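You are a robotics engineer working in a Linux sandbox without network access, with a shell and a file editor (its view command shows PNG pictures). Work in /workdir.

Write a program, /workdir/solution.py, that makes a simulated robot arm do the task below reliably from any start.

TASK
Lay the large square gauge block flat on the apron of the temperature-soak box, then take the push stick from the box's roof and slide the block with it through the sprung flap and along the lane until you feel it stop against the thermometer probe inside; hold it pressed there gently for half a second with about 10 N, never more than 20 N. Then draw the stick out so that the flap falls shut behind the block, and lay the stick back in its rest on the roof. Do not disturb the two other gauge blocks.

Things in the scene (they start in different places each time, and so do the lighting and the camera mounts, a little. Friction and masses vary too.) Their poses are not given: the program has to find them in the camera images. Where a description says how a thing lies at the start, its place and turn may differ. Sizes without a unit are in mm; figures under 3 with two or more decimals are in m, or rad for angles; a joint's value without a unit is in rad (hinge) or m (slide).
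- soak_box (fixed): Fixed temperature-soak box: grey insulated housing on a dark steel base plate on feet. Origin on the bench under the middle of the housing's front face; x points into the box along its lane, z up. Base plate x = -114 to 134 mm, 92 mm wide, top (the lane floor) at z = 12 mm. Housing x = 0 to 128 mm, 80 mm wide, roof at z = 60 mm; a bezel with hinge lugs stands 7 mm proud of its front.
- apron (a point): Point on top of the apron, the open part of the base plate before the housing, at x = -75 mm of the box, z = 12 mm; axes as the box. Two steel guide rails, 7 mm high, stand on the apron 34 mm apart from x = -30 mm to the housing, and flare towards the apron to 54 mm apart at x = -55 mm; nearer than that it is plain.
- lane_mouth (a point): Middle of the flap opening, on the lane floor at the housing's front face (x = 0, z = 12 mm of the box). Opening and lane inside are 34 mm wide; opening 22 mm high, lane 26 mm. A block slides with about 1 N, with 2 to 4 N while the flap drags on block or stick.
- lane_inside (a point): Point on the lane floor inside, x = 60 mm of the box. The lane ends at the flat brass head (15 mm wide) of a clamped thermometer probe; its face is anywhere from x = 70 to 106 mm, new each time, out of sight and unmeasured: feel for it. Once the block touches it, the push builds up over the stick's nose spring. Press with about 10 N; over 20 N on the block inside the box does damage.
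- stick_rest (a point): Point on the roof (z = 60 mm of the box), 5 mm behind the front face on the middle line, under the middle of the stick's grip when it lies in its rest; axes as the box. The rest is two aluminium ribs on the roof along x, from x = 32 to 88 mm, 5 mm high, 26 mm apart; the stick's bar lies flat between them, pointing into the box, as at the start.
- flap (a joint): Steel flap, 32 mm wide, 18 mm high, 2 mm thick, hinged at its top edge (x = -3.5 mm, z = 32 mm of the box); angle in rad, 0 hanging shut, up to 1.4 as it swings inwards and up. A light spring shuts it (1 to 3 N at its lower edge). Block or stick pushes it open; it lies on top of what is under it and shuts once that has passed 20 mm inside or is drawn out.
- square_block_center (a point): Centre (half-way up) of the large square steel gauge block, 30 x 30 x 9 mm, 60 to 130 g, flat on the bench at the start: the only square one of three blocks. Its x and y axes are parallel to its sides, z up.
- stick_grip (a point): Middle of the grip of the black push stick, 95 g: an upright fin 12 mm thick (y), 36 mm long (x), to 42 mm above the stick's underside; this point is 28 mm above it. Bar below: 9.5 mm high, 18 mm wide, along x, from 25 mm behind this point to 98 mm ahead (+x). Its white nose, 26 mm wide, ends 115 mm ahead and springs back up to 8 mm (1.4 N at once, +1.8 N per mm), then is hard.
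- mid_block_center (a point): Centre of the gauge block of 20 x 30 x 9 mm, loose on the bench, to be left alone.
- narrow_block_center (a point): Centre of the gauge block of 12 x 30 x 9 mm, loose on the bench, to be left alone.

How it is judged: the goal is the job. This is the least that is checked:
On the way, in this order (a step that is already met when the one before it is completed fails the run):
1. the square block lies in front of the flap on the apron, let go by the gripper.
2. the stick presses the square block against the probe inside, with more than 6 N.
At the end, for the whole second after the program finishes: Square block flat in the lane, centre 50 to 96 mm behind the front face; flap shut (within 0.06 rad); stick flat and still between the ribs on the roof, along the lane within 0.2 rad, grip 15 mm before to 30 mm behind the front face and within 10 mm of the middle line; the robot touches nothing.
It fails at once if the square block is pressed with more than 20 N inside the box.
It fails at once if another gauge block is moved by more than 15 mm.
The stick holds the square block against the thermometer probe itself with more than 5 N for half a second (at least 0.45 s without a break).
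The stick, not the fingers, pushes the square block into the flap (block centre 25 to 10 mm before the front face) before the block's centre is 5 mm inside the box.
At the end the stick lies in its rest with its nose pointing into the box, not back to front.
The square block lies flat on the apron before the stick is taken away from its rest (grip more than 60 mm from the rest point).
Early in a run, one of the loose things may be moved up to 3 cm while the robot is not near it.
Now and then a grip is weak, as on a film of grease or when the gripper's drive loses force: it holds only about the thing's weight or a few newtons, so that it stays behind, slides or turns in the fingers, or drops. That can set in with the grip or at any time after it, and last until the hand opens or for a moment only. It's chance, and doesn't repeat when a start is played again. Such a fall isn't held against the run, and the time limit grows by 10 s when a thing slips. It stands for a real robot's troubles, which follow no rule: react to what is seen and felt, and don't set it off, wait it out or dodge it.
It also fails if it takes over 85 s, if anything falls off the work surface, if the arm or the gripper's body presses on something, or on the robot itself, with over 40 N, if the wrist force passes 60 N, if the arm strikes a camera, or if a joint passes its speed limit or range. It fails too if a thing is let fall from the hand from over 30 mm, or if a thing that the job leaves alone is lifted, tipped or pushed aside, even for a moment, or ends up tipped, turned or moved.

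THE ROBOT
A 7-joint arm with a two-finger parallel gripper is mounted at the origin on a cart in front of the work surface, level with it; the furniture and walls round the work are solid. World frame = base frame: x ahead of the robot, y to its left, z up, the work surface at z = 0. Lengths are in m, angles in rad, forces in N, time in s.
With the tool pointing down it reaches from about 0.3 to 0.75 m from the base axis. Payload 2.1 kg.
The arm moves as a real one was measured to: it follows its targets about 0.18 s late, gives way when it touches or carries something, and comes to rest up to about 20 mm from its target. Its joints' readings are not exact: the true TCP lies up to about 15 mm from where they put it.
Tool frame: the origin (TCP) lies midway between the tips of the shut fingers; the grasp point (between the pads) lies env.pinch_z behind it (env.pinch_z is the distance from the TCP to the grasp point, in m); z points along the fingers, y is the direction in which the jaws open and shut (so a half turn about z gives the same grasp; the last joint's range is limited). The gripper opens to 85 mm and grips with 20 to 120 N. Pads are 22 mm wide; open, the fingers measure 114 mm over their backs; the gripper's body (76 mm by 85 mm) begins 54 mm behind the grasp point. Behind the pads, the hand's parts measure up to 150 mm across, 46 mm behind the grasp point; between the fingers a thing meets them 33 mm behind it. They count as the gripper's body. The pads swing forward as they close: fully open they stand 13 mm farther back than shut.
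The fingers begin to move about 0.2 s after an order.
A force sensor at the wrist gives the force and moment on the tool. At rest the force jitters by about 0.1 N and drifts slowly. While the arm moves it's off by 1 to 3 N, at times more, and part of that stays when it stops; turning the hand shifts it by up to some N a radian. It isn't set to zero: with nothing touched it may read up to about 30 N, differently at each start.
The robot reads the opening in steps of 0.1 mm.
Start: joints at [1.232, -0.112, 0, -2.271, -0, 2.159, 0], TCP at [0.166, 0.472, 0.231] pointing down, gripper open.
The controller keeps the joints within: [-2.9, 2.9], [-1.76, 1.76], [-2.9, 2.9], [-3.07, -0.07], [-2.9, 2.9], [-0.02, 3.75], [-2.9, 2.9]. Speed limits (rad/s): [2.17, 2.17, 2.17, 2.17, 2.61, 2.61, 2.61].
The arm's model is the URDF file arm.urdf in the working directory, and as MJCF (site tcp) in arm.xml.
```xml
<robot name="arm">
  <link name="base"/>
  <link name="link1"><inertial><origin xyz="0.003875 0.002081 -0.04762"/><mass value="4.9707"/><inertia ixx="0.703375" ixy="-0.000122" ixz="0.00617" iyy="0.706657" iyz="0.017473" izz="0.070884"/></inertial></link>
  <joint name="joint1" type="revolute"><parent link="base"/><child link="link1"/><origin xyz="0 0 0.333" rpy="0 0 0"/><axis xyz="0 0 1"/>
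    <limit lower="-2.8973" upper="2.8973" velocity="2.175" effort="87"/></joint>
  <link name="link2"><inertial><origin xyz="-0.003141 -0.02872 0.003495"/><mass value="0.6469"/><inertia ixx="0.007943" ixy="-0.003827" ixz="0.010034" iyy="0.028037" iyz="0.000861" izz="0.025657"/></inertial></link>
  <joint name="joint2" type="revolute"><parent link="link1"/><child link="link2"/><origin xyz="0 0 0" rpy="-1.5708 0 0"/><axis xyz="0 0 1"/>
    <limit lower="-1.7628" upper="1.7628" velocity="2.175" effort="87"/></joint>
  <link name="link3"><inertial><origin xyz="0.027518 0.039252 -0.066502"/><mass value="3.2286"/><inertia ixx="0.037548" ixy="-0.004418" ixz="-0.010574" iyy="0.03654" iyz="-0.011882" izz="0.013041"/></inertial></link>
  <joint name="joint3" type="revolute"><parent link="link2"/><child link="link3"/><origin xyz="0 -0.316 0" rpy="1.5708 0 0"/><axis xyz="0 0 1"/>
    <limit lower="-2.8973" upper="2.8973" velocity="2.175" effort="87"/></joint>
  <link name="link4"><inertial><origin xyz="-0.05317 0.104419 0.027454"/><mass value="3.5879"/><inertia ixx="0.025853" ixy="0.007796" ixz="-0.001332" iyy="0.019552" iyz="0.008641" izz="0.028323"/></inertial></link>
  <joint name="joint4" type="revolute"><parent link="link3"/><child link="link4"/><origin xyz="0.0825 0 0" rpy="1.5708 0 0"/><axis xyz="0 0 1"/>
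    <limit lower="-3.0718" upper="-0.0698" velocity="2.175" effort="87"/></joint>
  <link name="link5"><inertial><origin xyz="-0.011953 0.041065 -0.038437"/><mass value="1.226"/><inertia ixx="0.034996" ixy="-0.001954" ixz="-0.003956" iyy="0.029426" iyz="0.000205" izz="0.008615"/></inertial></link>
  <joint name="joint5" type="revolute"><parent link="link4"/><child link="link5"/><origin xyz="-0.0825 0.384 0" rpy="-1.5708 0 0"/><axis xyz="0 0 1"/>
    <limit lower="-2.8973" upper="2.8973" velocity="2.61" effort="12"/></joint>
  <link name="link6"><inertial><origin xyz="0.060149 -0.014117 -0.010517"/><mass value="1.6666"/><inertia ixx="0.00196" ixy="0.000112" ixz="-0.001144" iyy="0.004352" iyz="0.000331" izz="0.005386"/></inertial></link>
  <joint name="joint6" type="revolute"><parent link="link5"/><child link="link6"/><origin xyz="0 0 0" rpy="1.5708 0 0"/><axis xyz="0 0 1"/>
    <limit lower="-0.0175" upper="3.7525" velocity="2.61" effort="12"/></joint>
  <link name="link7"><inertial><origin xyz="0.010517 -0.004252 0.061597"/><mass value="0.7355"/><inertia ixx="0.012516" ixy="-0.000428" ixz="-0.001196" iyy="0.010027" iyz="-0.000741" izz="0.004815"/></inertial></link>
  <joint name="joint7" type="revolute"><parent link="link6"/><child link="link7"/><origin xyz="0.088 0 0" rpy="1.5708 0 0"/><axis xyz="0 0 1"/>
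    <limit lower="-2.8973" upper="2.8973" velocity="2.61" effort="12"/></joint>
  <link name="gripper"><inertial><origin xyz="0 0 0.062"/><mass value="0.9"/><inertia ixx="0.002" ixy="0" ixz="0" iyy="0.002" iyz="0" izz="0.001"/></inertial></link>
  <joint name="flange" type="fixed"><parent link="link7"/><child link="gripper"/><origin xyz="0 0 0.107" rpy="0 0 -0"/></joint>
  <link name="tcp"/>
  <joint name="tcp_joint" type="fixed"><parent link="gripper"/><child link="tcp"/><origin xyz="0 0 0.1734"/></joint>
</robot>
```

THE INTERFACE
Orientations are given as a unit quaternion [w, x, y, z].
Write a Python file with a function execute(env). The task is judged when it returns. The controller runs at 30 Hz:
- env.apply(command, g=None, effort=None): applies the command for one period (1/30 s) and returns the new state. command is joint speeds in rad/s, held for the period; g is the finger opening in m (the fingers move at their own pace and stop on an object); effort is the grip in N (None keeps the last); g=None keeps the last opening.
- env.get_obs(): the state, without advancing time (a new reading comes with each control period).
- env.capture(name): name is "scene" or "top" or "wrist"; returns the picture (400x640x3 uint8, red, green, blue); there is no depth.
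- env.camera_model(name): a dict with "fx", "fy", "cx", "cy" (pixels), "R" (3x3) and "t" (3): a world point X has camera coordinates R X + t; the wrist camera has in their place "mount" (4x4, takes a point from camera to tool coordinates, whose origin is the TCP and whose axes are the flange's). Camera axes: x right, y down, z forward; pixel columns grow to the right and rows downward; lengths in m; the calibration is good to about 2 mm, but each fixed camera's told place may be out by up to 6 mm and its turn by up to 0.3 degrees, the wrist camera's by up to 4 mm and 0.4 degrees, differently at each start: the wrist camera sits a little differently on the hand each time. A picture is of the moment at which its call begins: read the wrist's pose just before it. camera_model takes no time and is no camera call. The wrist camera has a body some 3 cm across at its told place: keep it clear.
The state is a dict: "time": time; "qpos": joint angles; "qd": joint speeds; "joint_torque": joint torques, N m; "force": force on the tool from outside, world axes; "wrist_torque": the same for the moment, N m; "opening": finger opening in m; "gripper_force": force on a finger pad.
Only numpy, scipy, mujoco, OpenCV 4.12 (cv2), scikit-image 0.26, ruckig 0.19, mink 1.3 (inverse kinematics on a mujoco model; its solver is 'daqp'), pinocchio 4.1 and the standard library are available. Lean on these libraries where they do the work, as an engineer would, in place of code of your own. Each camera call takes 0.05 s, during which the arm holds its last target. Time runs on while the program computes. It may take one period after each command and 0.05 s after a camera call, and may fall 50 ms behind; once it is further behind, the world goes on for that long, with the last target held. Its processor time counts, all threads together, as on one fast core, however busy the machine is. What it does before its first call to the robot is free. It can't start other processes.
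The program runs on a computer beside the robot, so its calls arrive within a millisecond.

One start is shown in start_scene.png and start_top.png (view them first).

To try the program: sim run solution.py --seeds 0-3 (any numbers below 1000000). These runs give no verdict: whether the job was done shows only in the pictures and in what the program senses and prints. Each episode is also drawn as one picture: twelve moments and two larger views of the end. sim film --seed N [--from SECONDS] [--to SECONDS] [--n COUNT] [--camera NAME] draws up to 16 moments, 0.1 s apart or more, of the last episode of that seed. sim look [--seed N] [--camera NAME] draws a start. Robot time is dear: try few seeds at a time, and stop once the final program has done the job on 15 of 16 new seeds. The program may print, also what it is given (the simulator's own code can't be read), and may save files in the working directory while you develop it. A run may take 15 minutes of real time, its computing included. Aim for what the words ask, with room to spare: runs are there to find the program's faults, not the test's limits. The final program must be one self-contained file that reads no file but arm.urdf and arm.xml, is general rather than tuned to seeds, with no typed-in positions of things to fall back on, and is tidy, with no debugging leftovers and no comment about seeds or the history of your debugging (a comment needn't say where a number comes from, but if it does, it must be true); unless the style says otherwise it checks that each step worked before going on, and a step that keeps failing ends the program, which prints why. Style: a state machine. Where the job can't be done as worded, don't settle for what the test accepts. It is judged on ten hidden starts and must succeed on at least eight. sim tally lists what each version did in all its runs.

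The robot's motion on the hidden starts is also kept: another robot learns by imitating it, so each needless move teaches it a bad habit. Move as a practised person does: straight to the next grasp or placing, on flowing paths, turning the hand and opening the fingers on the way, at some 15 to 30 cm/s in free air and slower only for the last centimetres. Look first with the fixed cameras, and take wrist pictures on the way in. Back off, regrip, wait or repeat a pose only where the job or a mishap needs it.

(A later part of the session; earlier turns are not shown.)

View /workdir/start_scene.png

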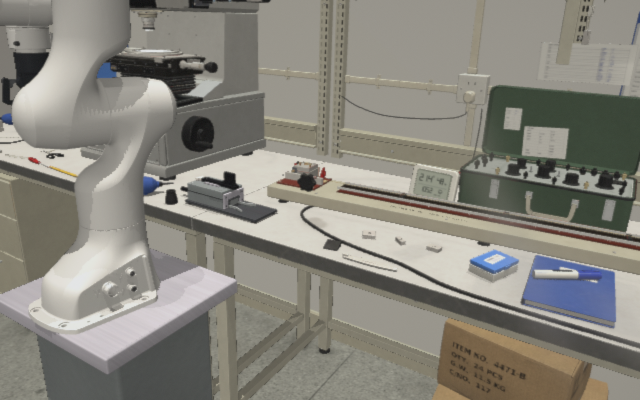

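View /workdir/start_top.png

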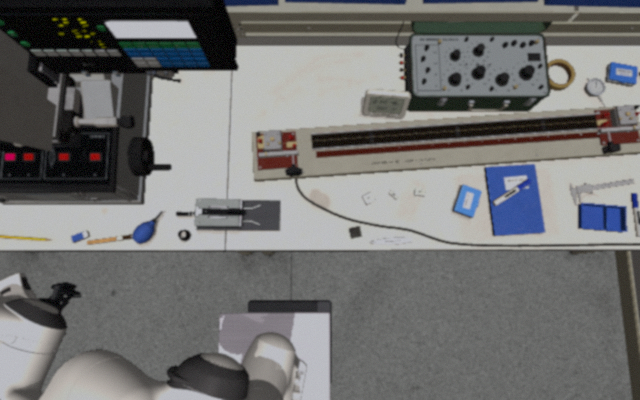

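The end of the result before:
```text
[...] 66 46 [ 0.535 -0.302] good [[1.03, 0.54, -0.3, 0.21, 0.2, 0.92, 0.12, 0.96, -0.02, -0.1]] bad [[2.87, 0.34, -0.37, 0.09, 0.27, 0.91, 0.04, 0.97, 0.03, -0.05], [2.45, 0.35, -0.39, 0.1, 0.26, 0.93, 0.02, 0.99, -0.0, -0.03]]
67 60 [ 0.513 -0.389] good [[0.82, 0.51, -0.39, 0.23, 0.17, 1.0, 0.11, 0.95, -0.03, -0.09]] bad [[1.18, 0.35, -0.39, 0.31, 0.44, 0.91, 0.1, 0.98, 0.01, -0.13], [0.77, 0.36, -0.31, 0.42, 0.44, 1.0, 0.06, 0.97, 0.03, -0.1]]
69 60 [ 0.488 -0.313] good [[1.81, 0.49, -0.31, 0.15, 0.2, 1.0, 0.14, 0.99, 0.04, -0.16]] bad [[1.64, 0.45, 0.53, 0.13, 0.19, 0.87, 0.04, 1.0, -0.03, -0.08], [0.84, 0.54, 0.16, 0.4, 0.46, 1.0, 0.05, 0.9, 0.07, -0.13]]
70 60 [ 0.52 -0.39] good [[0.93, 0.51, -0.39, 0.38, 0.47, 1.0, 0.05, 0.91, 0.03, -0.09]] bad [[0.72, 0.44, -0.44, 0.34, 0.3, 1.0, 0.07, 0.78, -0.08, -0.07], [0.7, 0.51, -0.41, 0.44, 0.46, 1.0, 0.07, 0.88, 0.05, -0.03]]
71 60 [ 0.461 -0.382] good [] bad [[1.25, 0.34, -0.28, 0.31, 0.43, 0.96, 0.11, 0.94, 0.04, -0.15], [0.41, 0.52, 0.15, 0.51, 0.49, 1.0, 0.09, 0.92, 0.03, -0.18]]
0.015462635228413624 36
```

```bash
cd /workdir; cp /tmp/b1.py src/b_top.py; python - <<'E'
s=open('src/b_top.py').read()
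a=s.index("        merit = (1.2"); b=s.index("    return sorted(found")
s=s[:a]+'''        merit = (1.2 * np.log(as_other / as_square) - 0.8 * np.log(as_square) + 3 * np.log(weight.mean())
                 + 0.5 * np.log(min(spot[cell[1], cell[0]] / 0.06, 1)) - 4 * max(0, -0.16 - fit[shape, 4, shift]))
        found.append((merit, bench.place(cell + shifts[shift]), shapes[shape][1]))
'''+s[b:].replace("[:60]","[:120]")
s=s.replace("[:60]","[:120]")
open('src/b_top.py','w').write(s)
E
python tfeat.py | tail -8
cat > src/c_scene.py <<'E'
# ---------------------------------------------------------------- wrist pictures

CORNERS = np.indices((2, 2, 2)).reshape(3, -1).T
UP = np.array([0.0, 0.0, 1.0])


def corners(solid):
    return np.where(CORNERS, solid[1], solid[0])


def tip_setback(opening):
    """How far the fingertips stand behind the TCP; they swing on links as they open."""
    return 56.9 * MM - np.sqrt((57.2 * MM) ** 2 - (opening / 2 - 5.7 * MM) ** 2)


def outline(camera, T, solid):
    """Pixels and indices of the corners that bound a box's image, in order."""
    pixels = camera.project(carry(T, corners(solid)))
    order = cv2.convexHull(pixels.astype(np.float32), returnPoints=False).ravel()
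    return pixels[order], order


def covered(pixels, polygons, margin):
    out = np.zeros(len(pixels), bool)
    for polygon in polygons:
        side = np.roll(polygon, -1, 0) - polygon
        outward = side[:, ::-1] * [1, -1] / (norm(side, axis=1)[:, None] + 1e-9)
        out |= (((pixels[:, None] - polygon) * outward).sum(2) < margin).all(1)
    return out


def line(a, b, bright, spacing=5 * MM, half_width=0.0):
    """Sample rows [point, tangent, direction to the brighter side, half width] along an edge.

    With a half width the line is a bright stripe, and its middle is measured.
    """
    a, b = np.asarray(a, float), np.asarray(b, float)
    n = max(2, int(norm(b - a) / spacing))
    rows = np.empty((n, 10))
    rows[:, :3] = a + (b - a) * (np.arange(n)[:, None] + 0.5) / n
    rows[:, 3:6], rows[:, 6:9], rows[:, 9] = (b - a) / norm(b - a), bright, half_width
    return rows


def silhouette(camera, T, solid, spacing=5 * MM):
    """Sample rows round the image of a dark box."""
    ring = corners(solid)[outline(camera, T, solid)[1]]
    rows = [np.zeros((0, 10))]
    for a, b in zip(ring, np.roll(ring, -1, 0)):
        if norm(b - a) > 10 * MM:
            rows.append(line(a, b, np.where(a == b, np.sign(a - solid.mean(0)), 0), spacing))
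    return np.vstack(rows)


STRIPES = np.vstack([line(np.multiply(a, [MM, s * MM, MM]), np.multiply(b, [MM, s * MM, MM]), [0, 1, 0], 4 * MM, 1.5 * MM)
                     for s in (1, -1) for a, b in (((-53, 27.7, 19), (-32, 19.3, 19)), ((-28, 18.5, 19), (-9, 18.5, 19)),
                                                   ((36, 14.5, 65), (84, 14.5, 65)))])


class Shot:
    """A wrist picture and the arm's readings at that moment."""

    def __init__(self, image, obs):
        self.image, self.q, self.opening = image, np.array(obs["qpos"]), obs["opening"]
        self.grey = cv2.cvtColor(image, cv2.COLOR_RGB2GRAY).astype(np.float32)
        self.smooth = blur(self.grey, 0.8)

    def hand(self, camera, tool):
        """Outlines of the hand's own parts in the picture."""
        gap, tip = self.opening / 2, -tip_setback(self.opening)
        solids = [np.array([[-0.02, -0.05, -0.085], [0.04, 0.05, -0.068]])]
        for s in (1, -1):
            solids.append(np.array([[-0.012, s * gap, tip - 0.04], [0.012, s * (gap + 0.009), tip]]))
            solids.append(np.array([[-0.012, s * (gap + 0.004), tip - 0.06], [0.014, s * (gap + 0.016), tip - 0.012]]))
            solids.append(np.array([[-0.021, s * gap * 0.7, -0.085], [0.02, s * (gap + 0.03), tip - 0.036]]))
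        return [outline(camera, tool, solid)[0] for solid in solids]

    def geometry(self, camera, T, rows):
        """Pixels, unit normals and half widths (pixels) of sample rows."""
        pixel, along, across = (camera.project(carry(T, rows[:, :3] + d))
                                for d in (0, MM * rows[:, 3:6], MM * rows[:, 6:9]))
        normal = (along - pixel)[:, ::-1] * [1, -1]
        normal /= norm(normal, axis=1)[:, None] + 1e-9
        scale = ((across - pixel) * normal).sum(1)
        return pixel, normal * np.where(scale < 0, -1, 1)[:, None], abs(scale) * rows[:, 9] / MM

    def contrast(self, pixel, normal, half_width):
        """Step in brightness across an edge, or from a stripe's middle to its sides; also relative."""
        span = (normal * (1.2 + 1.3 * half_width[:, None]))
        before, here, after = (sample(self.smooth, pixel + k * span) for k in (-1, 0, 1))
        stripe = here - (before + after) / 2 - 0.25 * abs(after - before)
        step = np.where(half_width > 0, stripe, after - before)
        return step, step / ((before + after) / 2 + 8)

    def edges(self, pixel, normal, half_width, reach):
        """Distance along each normal to the likeliest edge, and whether there is one."""
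        offsets = np.arange(-reach - 1, reach + 1.1, 0.5)
        tangent = normal[:, ::-1] * [1, -1]
        steps = [self.contrast(pixel + offsets[:, None, None] * normal + k * tangent, normal, half_width)
                 for k in (-1.5, 0, 1.5)]
        step, relative = np.mean(steps, axis=0)
        is_peak = (step[1:-1] >= step[:-2]) & (step[1:-1] > step[2:])
        merit = is_peak * np.clip(relative[1:-1], 0, 0.3) * np.exp(-(offsets[1:-1, None] / reach) ** 2)
        k, i = merit.argmax(0) + 1, np.arange(len(pixel))
        a, b, c = step[k - 1, i], step[k, i], step[k + 1, i]
        fine = np.clip(0.5 * (a - c) / np.minimum(a - 2 * b + c, -1e-6), -0.5, 0.5)
        return offsets[k] + 0.5 * fine, is_peak[k - 1, i] & (relative[k, i] > 0.07)


def in_picture(pixels, margin=4):
    return ((pixels > margin) & (pixels < np.array([639, 399]) - margin)).all(-1)


class Scene:
    """Kalman filter over the joints' reading errors, the wrist camera's mount and the things' poses.

    Poses are in the world, except those of the hand itself and of what it holds: in the tool frame.
    """
    SLOT = {"joints": slice(0, 7), "mount": slice(7, 13), "box": slice(13, 19),
            "block": slice(19, 25), "stick": slice(25, 31)}

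    def __init__(self, model):
        self.model, self.kin = model, Kinematics()
        self.joints = np.zeros(7)
        self.pose = {"mount": np.array(model["mount"]), "hand": np.eye(4),
                     "box": np.eye(4), "block": np.eye(4), "stick": np.eye(4)}
        self.in_hand = {"hand"}
        self.cov = np.diag(np.r_[[0.006] * 7, [3 * MM] * 3, [0.004] * 3, [1] * 18] ** 2)

    def put(self, name, T, spread, in_hand=False):
        """Start a thing's estimate afresh; spread is the deviation of its shift and turn."""
        slot = self.SLOT[name]
        self.cov[slot], self.cov[:, slot] = 0, 0
        self.cov[slot, slot] = np.diag(np.maximum(spread, 1e-5) ** 2)
        self.pose[name] = T
        (self.in_hand.add if in_hand else self.in_hand.discard)(name)

    def loosen(self, name, spread):
        slot = self.SLOT[name]
        self.cov[slot, slot] += np.diag(np.square(spread))

    def tool(self, q):
        return self.kin(q + self.joints)[0]

    def world(self, name, q):
        return self.tool(q) @ self.pose[name] if name in self.in_hand else self.pose[name]

    def camera(self, q):
        return Camera(self.model, self.tool(q) @ self.pose["mount"])

    def _trial(self, q, name, dx):
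        tool, J = self.kin(q + self.joints + dx[:7])
        camera = Camera(self.model, tool @ shifted(self.pose["mount"], dx[self.SLOT["mount"]]))
        T = shifted(self.pose[name], dx[self.SLOT[name]]) if name in self.SLOT else self.pose[name]
        return tool, J, camera, tool @ T if name in self.in_hand else T

    def _linearise(self, q, name, dx, points, normals):
        """Predicted pixel coordinates along the normals, and their derivatives by the state."""
        tool, J, camera, T = self._trial(q, name, dx)
        X = carry(T, points)
        pixels, depth = camera.project(X), X @ camera.P[2, :3] + camera.P[2, 3]
        value = (pixels * normals).sum(1)
        G = (normals @ camera.P[:2, :3] - value[:, None] * camera.P[2, :3]) / depth[:, None]

        def twist(origin, axes):
            return np.hstack([G @ axes, np.cross(X - origin, G) @ axes])

        H = np.zeros((len(X), len(self.cov)))
        held = name in self.in_hand
        H[:, self.SLOT["mount"]] = -twist(camera.eye, tool[:3, :3])
        if not held:
            H[:, :7] = -twist(tool[:3, 3], np.eye(3)) @ J
        if name in self.SLOT:
            H[:, self.SLOT[name]] = twist(T[:3, 3], tool[:3, :3] if held else np.eye(3))
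        return value, H

    def _solve(self, q, name, dx, points, normals, measured, sigma, tolerances):
        prior = inv(self.cov)
        for tolerance in tolerances:
            value, H = self._linearise(q, name, dx, points, normals)
            error = measured - value
            weighted = H.T / (sigma ** 2 * (1 + (error / tolerance) ** 2))
            information = prior + weighted @ H
            step = np.linalg.solve(information, weighted @ (error + H @ dx)) - dx
            dx, error = dx + step, error - H @ step
        return dx, information, error

    def _commit(self, dx, information):
        self.joints = self.joints + dx[:7]
        for name in ("mount", "box", "block", "stick"):
            self.pose[name] = shifted(self.pose[name], dx[self.SLOT[name]])
        cov = inv(information)
        self.cov = (cov + cov.T) / 2

    def sight(self, shot, name, points, pixels, sigma):
        """Take in the pixels at which points of a thing are seen."""
        normals = np.tile(np.eye(2), (len(points), 1))
        self._commit(*self._solve(shot.q, name, np.zeros(len(self.cov)), np.repeat(points, 2, 0), normals,
                                  np.ravel(pixels), sigma, (1e3, 1e3))[:2])

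    def visible(self, shot, name, tool, camera, T):
        """Sample rows on a thing's edges that the camera should see."""
        def unhidden(rows, polygons, margin):
            pixels = camera.project(carry(T, rows[:, :3]))
            return rows[in_picture(pixels) & ~covered(pixels, polygons, margin)]

        if name == "hand":
            gap, tip = shot.opening / 2, -tip_setback(shot.opening)
            rows = [line([0.011, -gap, tip - 0.004], [0.011, -gap, tip - 0.028], [0, 1, 0], 2 * MM)]
            for s in (1, -1):
                rows.append(line([-0.011, s * (gap + 0.0015), tip], [-0.011, s * (gap + 0.0065), tip], UP, 0.7 * MM))
                rows.append(line([-0.008, s * gap, tip], [0.007, s * gap, tip], [0, -s, 0], 1.5 * MM))
            return np.vstack(rows)
        hand = shot.hand(camera, tool)
        if name == "stick":
            bar, fin = (outline(camera, T, solid)[0] for solid in (BAR, FIN))
            return unhidden(np.vstack([unhidden(silhouette(camera, T, BAR, 4 * MM), [fin], 2),
                                       unhidden(silhouette(camera, T, FIN, 3 * MM), [bar], 2)]), hand, 4)
        stick, block = (tool @ self.pose[n] if n in self.in_hand else self.pose[n] for n in ("stick", "block"))
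        hand += [outline(camera, stick, solid)[0] for solid in (BAR, FIN)] + [outline(camera, block, BLOCK)[0]]
        low = np.vstack([silhouette(camera, T, PLATE, 6 * MM), STRIPES[STRIPES[:, 2] < ROOF]])
        low = unhidden(low, [outline(camera, T, HOUSING)[0]], 3)
        return unhidden(np.vstack([low, STRIPES[STRIPES[:, 2] > ROOF]]), hand, 4)

    def search(self, shot, name, steps):
        """Of the given state steps for a thing's pose, the one that puts its edges best on the picture's."""
        tool, _, camera, T = self._trial(shot.q, name, np.zeros(len(self.cov)))
        rows = self.visible(shot, name, tool, camera, T)
        dx = np.zeros(len(self.cov))
        if len(rows) < 8:
            return dx
        rows = rows[::max(1, len(rows) // 60)]
        slot = self.SLOT["mount" if name == "hand" else name]
        pixel, normal, half_width = shot.geometry(camera, T, rows)
        slopes = [self._linearise(shot.q, name, dx, rows[:, :3], np.tile(axis, (len(rows), 1)))[1][:, slot]
                  for axis in np.eye(2)]
        moved = pixel + np.stack([steps @ slope.T for slope in slopes], axis=-1)
        relative = shot.contrast(moved, normal, half_width)[1]
        dx[slot] = steps[np.clip(relative, -0.1, 0.3).mean(1).argmax()]
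        return dx

    def fit(self, shot, name, steps=None, reaches=(6, 3), least=0.55):
        """Fit a thing's edges to a picture and take the result in; False if too few of them agree."""
        dx = np.zeros(len(self.cov)) if steps is None else self.search(shot, name, steps)
        for reach in reaches:
            tool, _, camera, T = self._trial(shot.q, name, dx)
            rows = self.visible(shot, name, tool, camera, T)
            if len(rows) < 12:
                return False
            pixel, normal, half_width = shot.geometry(camera, T, rows)
            distance, found = shot.edges(pixel, normal, half_width, reach)
            if found.sum() < 10:
                return False
            measured = (pixel * normal).sum(1) + distance
            dx, information, error = self._solve(shot.q, name, dx, rows[found, :3], normal[found], measured[found],
                                                 1.5, (reach / 2, reach / 4, 0.6))
        agree = (abs(error) < 1.0).sum() / len(rows)
        self.debug = (name, pixel, pixel + normal * distance[:, None], found, error, agree)  #DBG
        if agree >= least:
            self._commit(dx, information)
        return agree >= least


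def lattice(*axes):
    """All combinations of pose steps; each axis is None or (half range, spacing)."""
    values = [[0.0] if axis is None else np.arange(-axis[0], axis[0] + axis[1] / 2, axis[1]) for axis in axes]
    return np.stack(np.meshgrid(*values), axis=-1).reshape(-1, len(axes))


E
sed -i 's/^STICK_DOT.*/BLOCK = np.array([[-15, -15, -9], [15, 15, 0]]) * MM\n&/' src/a_head.py
cat > twr.py <<'E'
import sys,time,pickle,glob
exec(''.join(open(f).read() for f in sorted(glob.glob('src/[a-c]*.py'))))
np.set_printoptions(precision=2,suppress=True,linewidth=170)
def draw(shot,dbg,S=2):
    im=cv2.resize((255*(shot.image[...,::-1]/255)**.7).astype(np.uint8),None,fx=S,fy=S,interpolation=cv2.INTER_CUBIC)
    for D in dbg:
        name,px,ms,found,err,ag=D; e=np.full(len(px),9.); e[found]=err
        for p,m_,k in zip(px,ms,e): cv2.circle(im,tuple(np.rint((p+.5)*S-.5).astype(int)),2,(0,255,0) if abs(k)<1 else (0,0,255),-1)
    return im
if __name__=='__main__':
  out=[]
  for f in ['p1','s_4','s_6','s_8','s_9','s_15','s_20']:
    c,l,p=pickle.load(open(f'd/{f}.pkl','rb')); sc=Scene(c['wrist']); W=[Shot(x[2],x[1]) for x in p if x[0]=='wrist']
    b=BenchMap(p[0][2],Camera(c['top']),.009); T,_=find_box(b); sc.put('box',T,[.006,.006,0,0,0,.05]); T0=T
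    t=time.process_time(); ok=sc.fit(W[0],'hand',lattice((.007,.0007),(.007,.0007),(.006,.002),None,None,None))
    print(f,'hand',ok,'%.2f'%sc.debug[-1],np.std(sc.debug[-2]).round(2),(sc.pose['mount']-c['wrist']['mount'])[:3,3]*1e3,time.process_time()-t); hd=sc.debug
    first=True
    for i,w in enumerate(W[1:9] if f=='p1' else W[1:4]):
        sc.pose['stick']=sc.pose['box']@frame([REST_X,0,ROOF+GRIP_HEIGHT]); sc.loosen('joints',[.0003]*7)
        t=time.process_time(); ok=sc.fit(w,'box',lattice((.024,.002),(.024,.002),None,None,None,(.09,.03)) if first else None); first&=not ok
        print('  ',ok,'%.2f'%sc.debug[-1],len(sc.debug[1]),'%.2f'%np.median(abs(sc.debug[-2])),(sc.pose['box']-T0)[:2,3]*1e3,'%.2f'%np.degrees(angles(sc.pose['box'])[0]),'tcp',(sc.tool(w.q)-sc.kin(w.q)[0])[:3,3]*1e3,'rel',(inv(sc.pose['box'])@sc.tool(W[2].q))[:3,3]*1e3,sc.joints*1e3,'%.3f'%(time.process_time()-t))
        if i==1 or (f=='p1' and i in(4,6,7)): out.append(draw(w,[sc.debug,hd])[:,330:830])
  cv2.imwrite('m.png',np.vstack([np.hstack(out[:5]),np.hstack(out[5:10])]))
E
python twr.py
```

View /workdir/m.png

```text
15 47 [ 0.532 -0.298] good [[0.77, 0.53, -0.3]] bad [[0.91, 0.34, -0.39], [0.45, 0.35, -0.36]]
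30 120 [ 0.484 -0.322] good [[0.55, 0.48, -0.32]] bad [[0.45, 0.24, -0.62], [0.43, 0.28, -0.23]]
42 42 [ 0.478 -0.379] good [[1.39, 0.48, -0.38]] bad [[1.05, 0.49, -0.32], [0.36, 0.34, -0.28]]
45 120 [ 0.456 -0.461] good [[1.02, 0.46, -0.46]] bad [[1.02, 0.48, -0.32], [0.4, 0.47, -0.44]]
52 120 [ 0.51 -0.26] good [[0.91, 0.51, -0.26]] bad [[0.68, 0.49, -0.46], [0.66, 0.37, 0.23]]
70 120 [ 0.52 -0.39] good [[0.46, 0.51, -0.39]] bad [[0.68, 0.45, -0.45], [0.46, 0.35, -0.28]]
71 120 [ 0.461 -0.382] good [[1.09, 0.46, -0.38]] bad [[0.77, 0.34, -0.32], [0.39, 0.23, 0.5]]
1.3095048474707958 2
p1 hand True 0.69 2.19 [-1.54 -2.43  0.47] 0.018695899999999988
   True 0.93 92 0.32 [ 2.88 -5.84] 90.25 tcp [-5.38  0.95 -6.51] rel [ 12.26  47.5  180.01] [ 2.94  7.26  1.99 -7.71  2.61 -1.07 -0.26] 0.092
   True 0.89 109 0.26 [ 2.52 -5.88] 90.24 tcp [-5.68  1.04 -6.55] rel [ 12.3   47.3  179.99] [ 2.93  7.27  2.02 -7.63  2.9  -1.74 -0.12] 0.016
   True 0.89 72 0.57 [ 3.37 -5.84] 90.54 tcp [-6.16  1.42 -5.82] rel [ 12.51  47.87 180.47] [ 2.93  5.62  2.52 -8.39  1.18 -0.62 -1.83] 0.017
   True 0.86 69 0.67 [ 3.53 -5.83] 90.60 tcp [-6.19  1.63 -5.35] rel [ 12.57  48.04 180.87] [ 2.95  4.21  2.62 -8.89  1.03 -0.59 -2.09] 0.016
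   True 0.86 43 0.67 [ 3.12 -6.03] 90.71 tcp [-7.03  2.16 -4.37] rel [ 12.62  48.07 181.19] [  2.94   1.61   2.54 -10.74   0.5   -0.69  -3.06] 0.016
   True 0.78 41 0.51 [ 2.96 -6.1 ] 90.78 tcp [-7.06  2.19 -4.33] rel [ 12.61  48.1  181.3 ] [  2.94   0.78   2.38 -11.25   0.41  -1.06  -3.77] 0.028
   True 0.83 54 0.59 [ 1.54 -6.79] 91.01 tcp [-7.38  1.9  -4.88] rel [ 12.47  47.66 181.4 ] [  3.04  -0.37   0.72 -11.12  -0.34  -6.38  -7.78] 0.016
   True 0.92 13 0.47 [ 0.55 -6.48] 91.06 tcp [-7.32  4.09 -4.98] rel [ 12.24  47.56 181.37] [  2.77  -1.97   1.43 -12.51   0.36  -7.9   -8.47] 0.015
s_4 hand True 0.76 1.75 [-1.29  0.28 -2.82] 0.011401800000000017
   True 1.00 70 0.09 [ 9.51 -0.63] 78.45 tcp [-3.8  -0.   -3.44] rel [ -2.14  23.67 183.89] [ 1.47  2.22  1.4  -5.07  0.47 -3.21  0.22] 0.055
   True 0.95 82 0.34 [ 6.46 -3.26] 78.90 tcp [-6.18  0.44 -4.62] rel [  0.64  23.49 182.69] [ 2.02  1.88  2.87 -7.36 -2.72 -7.83 -1.76] 0.016
   True 0.96 72 0.37 [ 5.75 -3.68] 79.06 tcp [-6.79  1.45 -4.38] rel [  1.09  23.53 182.89] [ 2.26  0.45  3.37 -7.96 -4.03 -9.97 -2.87] 0.017
s_6 hand True 0.76 1.52 [-1.98  1.37  2.93] 0.016894409999999915
   True 0.98 82 0.16 [ 4.7  -1.54] 82.30 tcp [-4.07  0.24 -4.58] rel [-26.55  45.92 182.74] [ 1.92  4.51  1.6  -5.69  0.73 -1.66 -0.6 ] 0.061
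   True 0.94 80 0.31 [ 2.34 -4.06] 82.93 tcp [-6.03  0.63 -5.3 ] rel [-23.71  46.1  182.01] [ 2.48  3.64  3.28 -7.45 -4.08 -6.12 -3.62] 0.016
   True 0.97 66 0.50 [ 1.41 -4.49] 83.08 tcp [-6.84  1.61 -4.99] rel [-23.23  46.15 182.28] [ 2.68  1.61  3.83 -8.44 -5.38 -8.63 -4.64] 0.013
s_8 hand True 0.60 1.22 [-2.36 -1.06  1.27] 0.012265830000000033
   True 0.98 92 0.12 [ 7.08 -0.36] 87.86 tcp [-3.2   0.44 -2.72] rel [-70.44  29.91 184.6 ] [ 1.81  1.78  1.55 -3.92  0.48 -2.8  -0.61] 0.089
   True 0.96 68 0.16 [ 6.77 -1.34] 88.47 tcp [-3.7   0.47 -2.96] rel [-69.59  30.91 184.35] [ 2.03  1.32  2.68 -4.81 -5.22 -3.8  -4.65] 0.029
   True 0.85 60 0.46 [ 5.88 -1.86] 88.62 tcp [-4.37  0.98 -2.69] rel [-69.18  30.93 184.59] [ 2.1  -0.38  3.03 -5.56 -6.56 -6.05 -5.92] 0.017
s_9 hand True 0.76 1.28 [-1.81  1.76  1.1 ] 0.018197509999999806
   True 0.81 83 0.39 [-4.55 -3.89] 87.72 tcp [-2.7  -0.15 -3.35] rel [-32.42  49.23 183.95] [ 0.68  4.5  -0.37 -2.66  3.83 -2.57  0.19] 0.075
   True 0.89 92 0.45 [-6.91 -6.55] 88.22 tcp [-4.72 -0.04 -4.9 ] rel [-29.6   49.21 182.4 ] [ 1.39  5.21  1.19 -5.04 -1.5  -5.26 -4.43] 0.029
   True 0.77 64 0.43 [-8.14 -7.1 ] 88.31 tcp [-5.83  0.79 -4.96] rel [-29.    49.13 182.32] [ 1.55  3.64  1.94 -6.45 -2.73 -7.49 -4.46] 0.018
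s_15 hand True 0.76 1.46 [-1.29 -3.22  2.28] 0.01692617999999957
   True 0.85 66 0.30 [13.67 -5.11] 77.91 tcp [-2.19  2.85  0.26] rel [  7.49  40.15 187.58] [ 3.95 -2.42  3.66 -1.29  1.33 -2.89  0.27] 0.061
   True 0.86 79 0.15 [11.01 -5.75] 77.93 tcp [-3.05  3.08 -1.47] rel [  8.31  38.95 185.84] [ 4.06  0.19  3.47 -2.38  2.58 -4.39  0.48] 0.029
   True 0.96 75 0.25 [10.1  -6.57] 78.22 tcp [-3.62  3.35 -2.11] rel [  8.98  39.08 185.18] [ 4.3   0.22  4.12 -3.56 -0.59 -6.05 -1.98] 0.030
s_20 hand True 0.76 1.76 [-2.    0.34  1.42] 0.026284579999999558
   True 0.88 48 0.31 [2.56 1.02] 84.43 tcp [-3.2  -1.22 -3.79] rel [ 16.01  17.91 183.53] [-0.15  3.63 -0.41 -4.51  0.97 -2.92  0.08] 0.056
   True 0.83 81 0.42 [-0.3  -1.28] 85.16 tcp [-6.03 -1.28 -6.38] rel [ 18.02  17.6  180.93] [ 0.33  6.11  1.05 -7.45 -4.32 -6.08 -3.44] 0.029
   True 0.81 78 0.54 [-1.94 -2.2 ] 85.34 tcp [-7.68 -0.34 -7.25] rel [ 18.82  17.35 180.04] [ 0.66  6.45  1.98 -8.72 -7.08 -8.73 -4.54] 0.029
```

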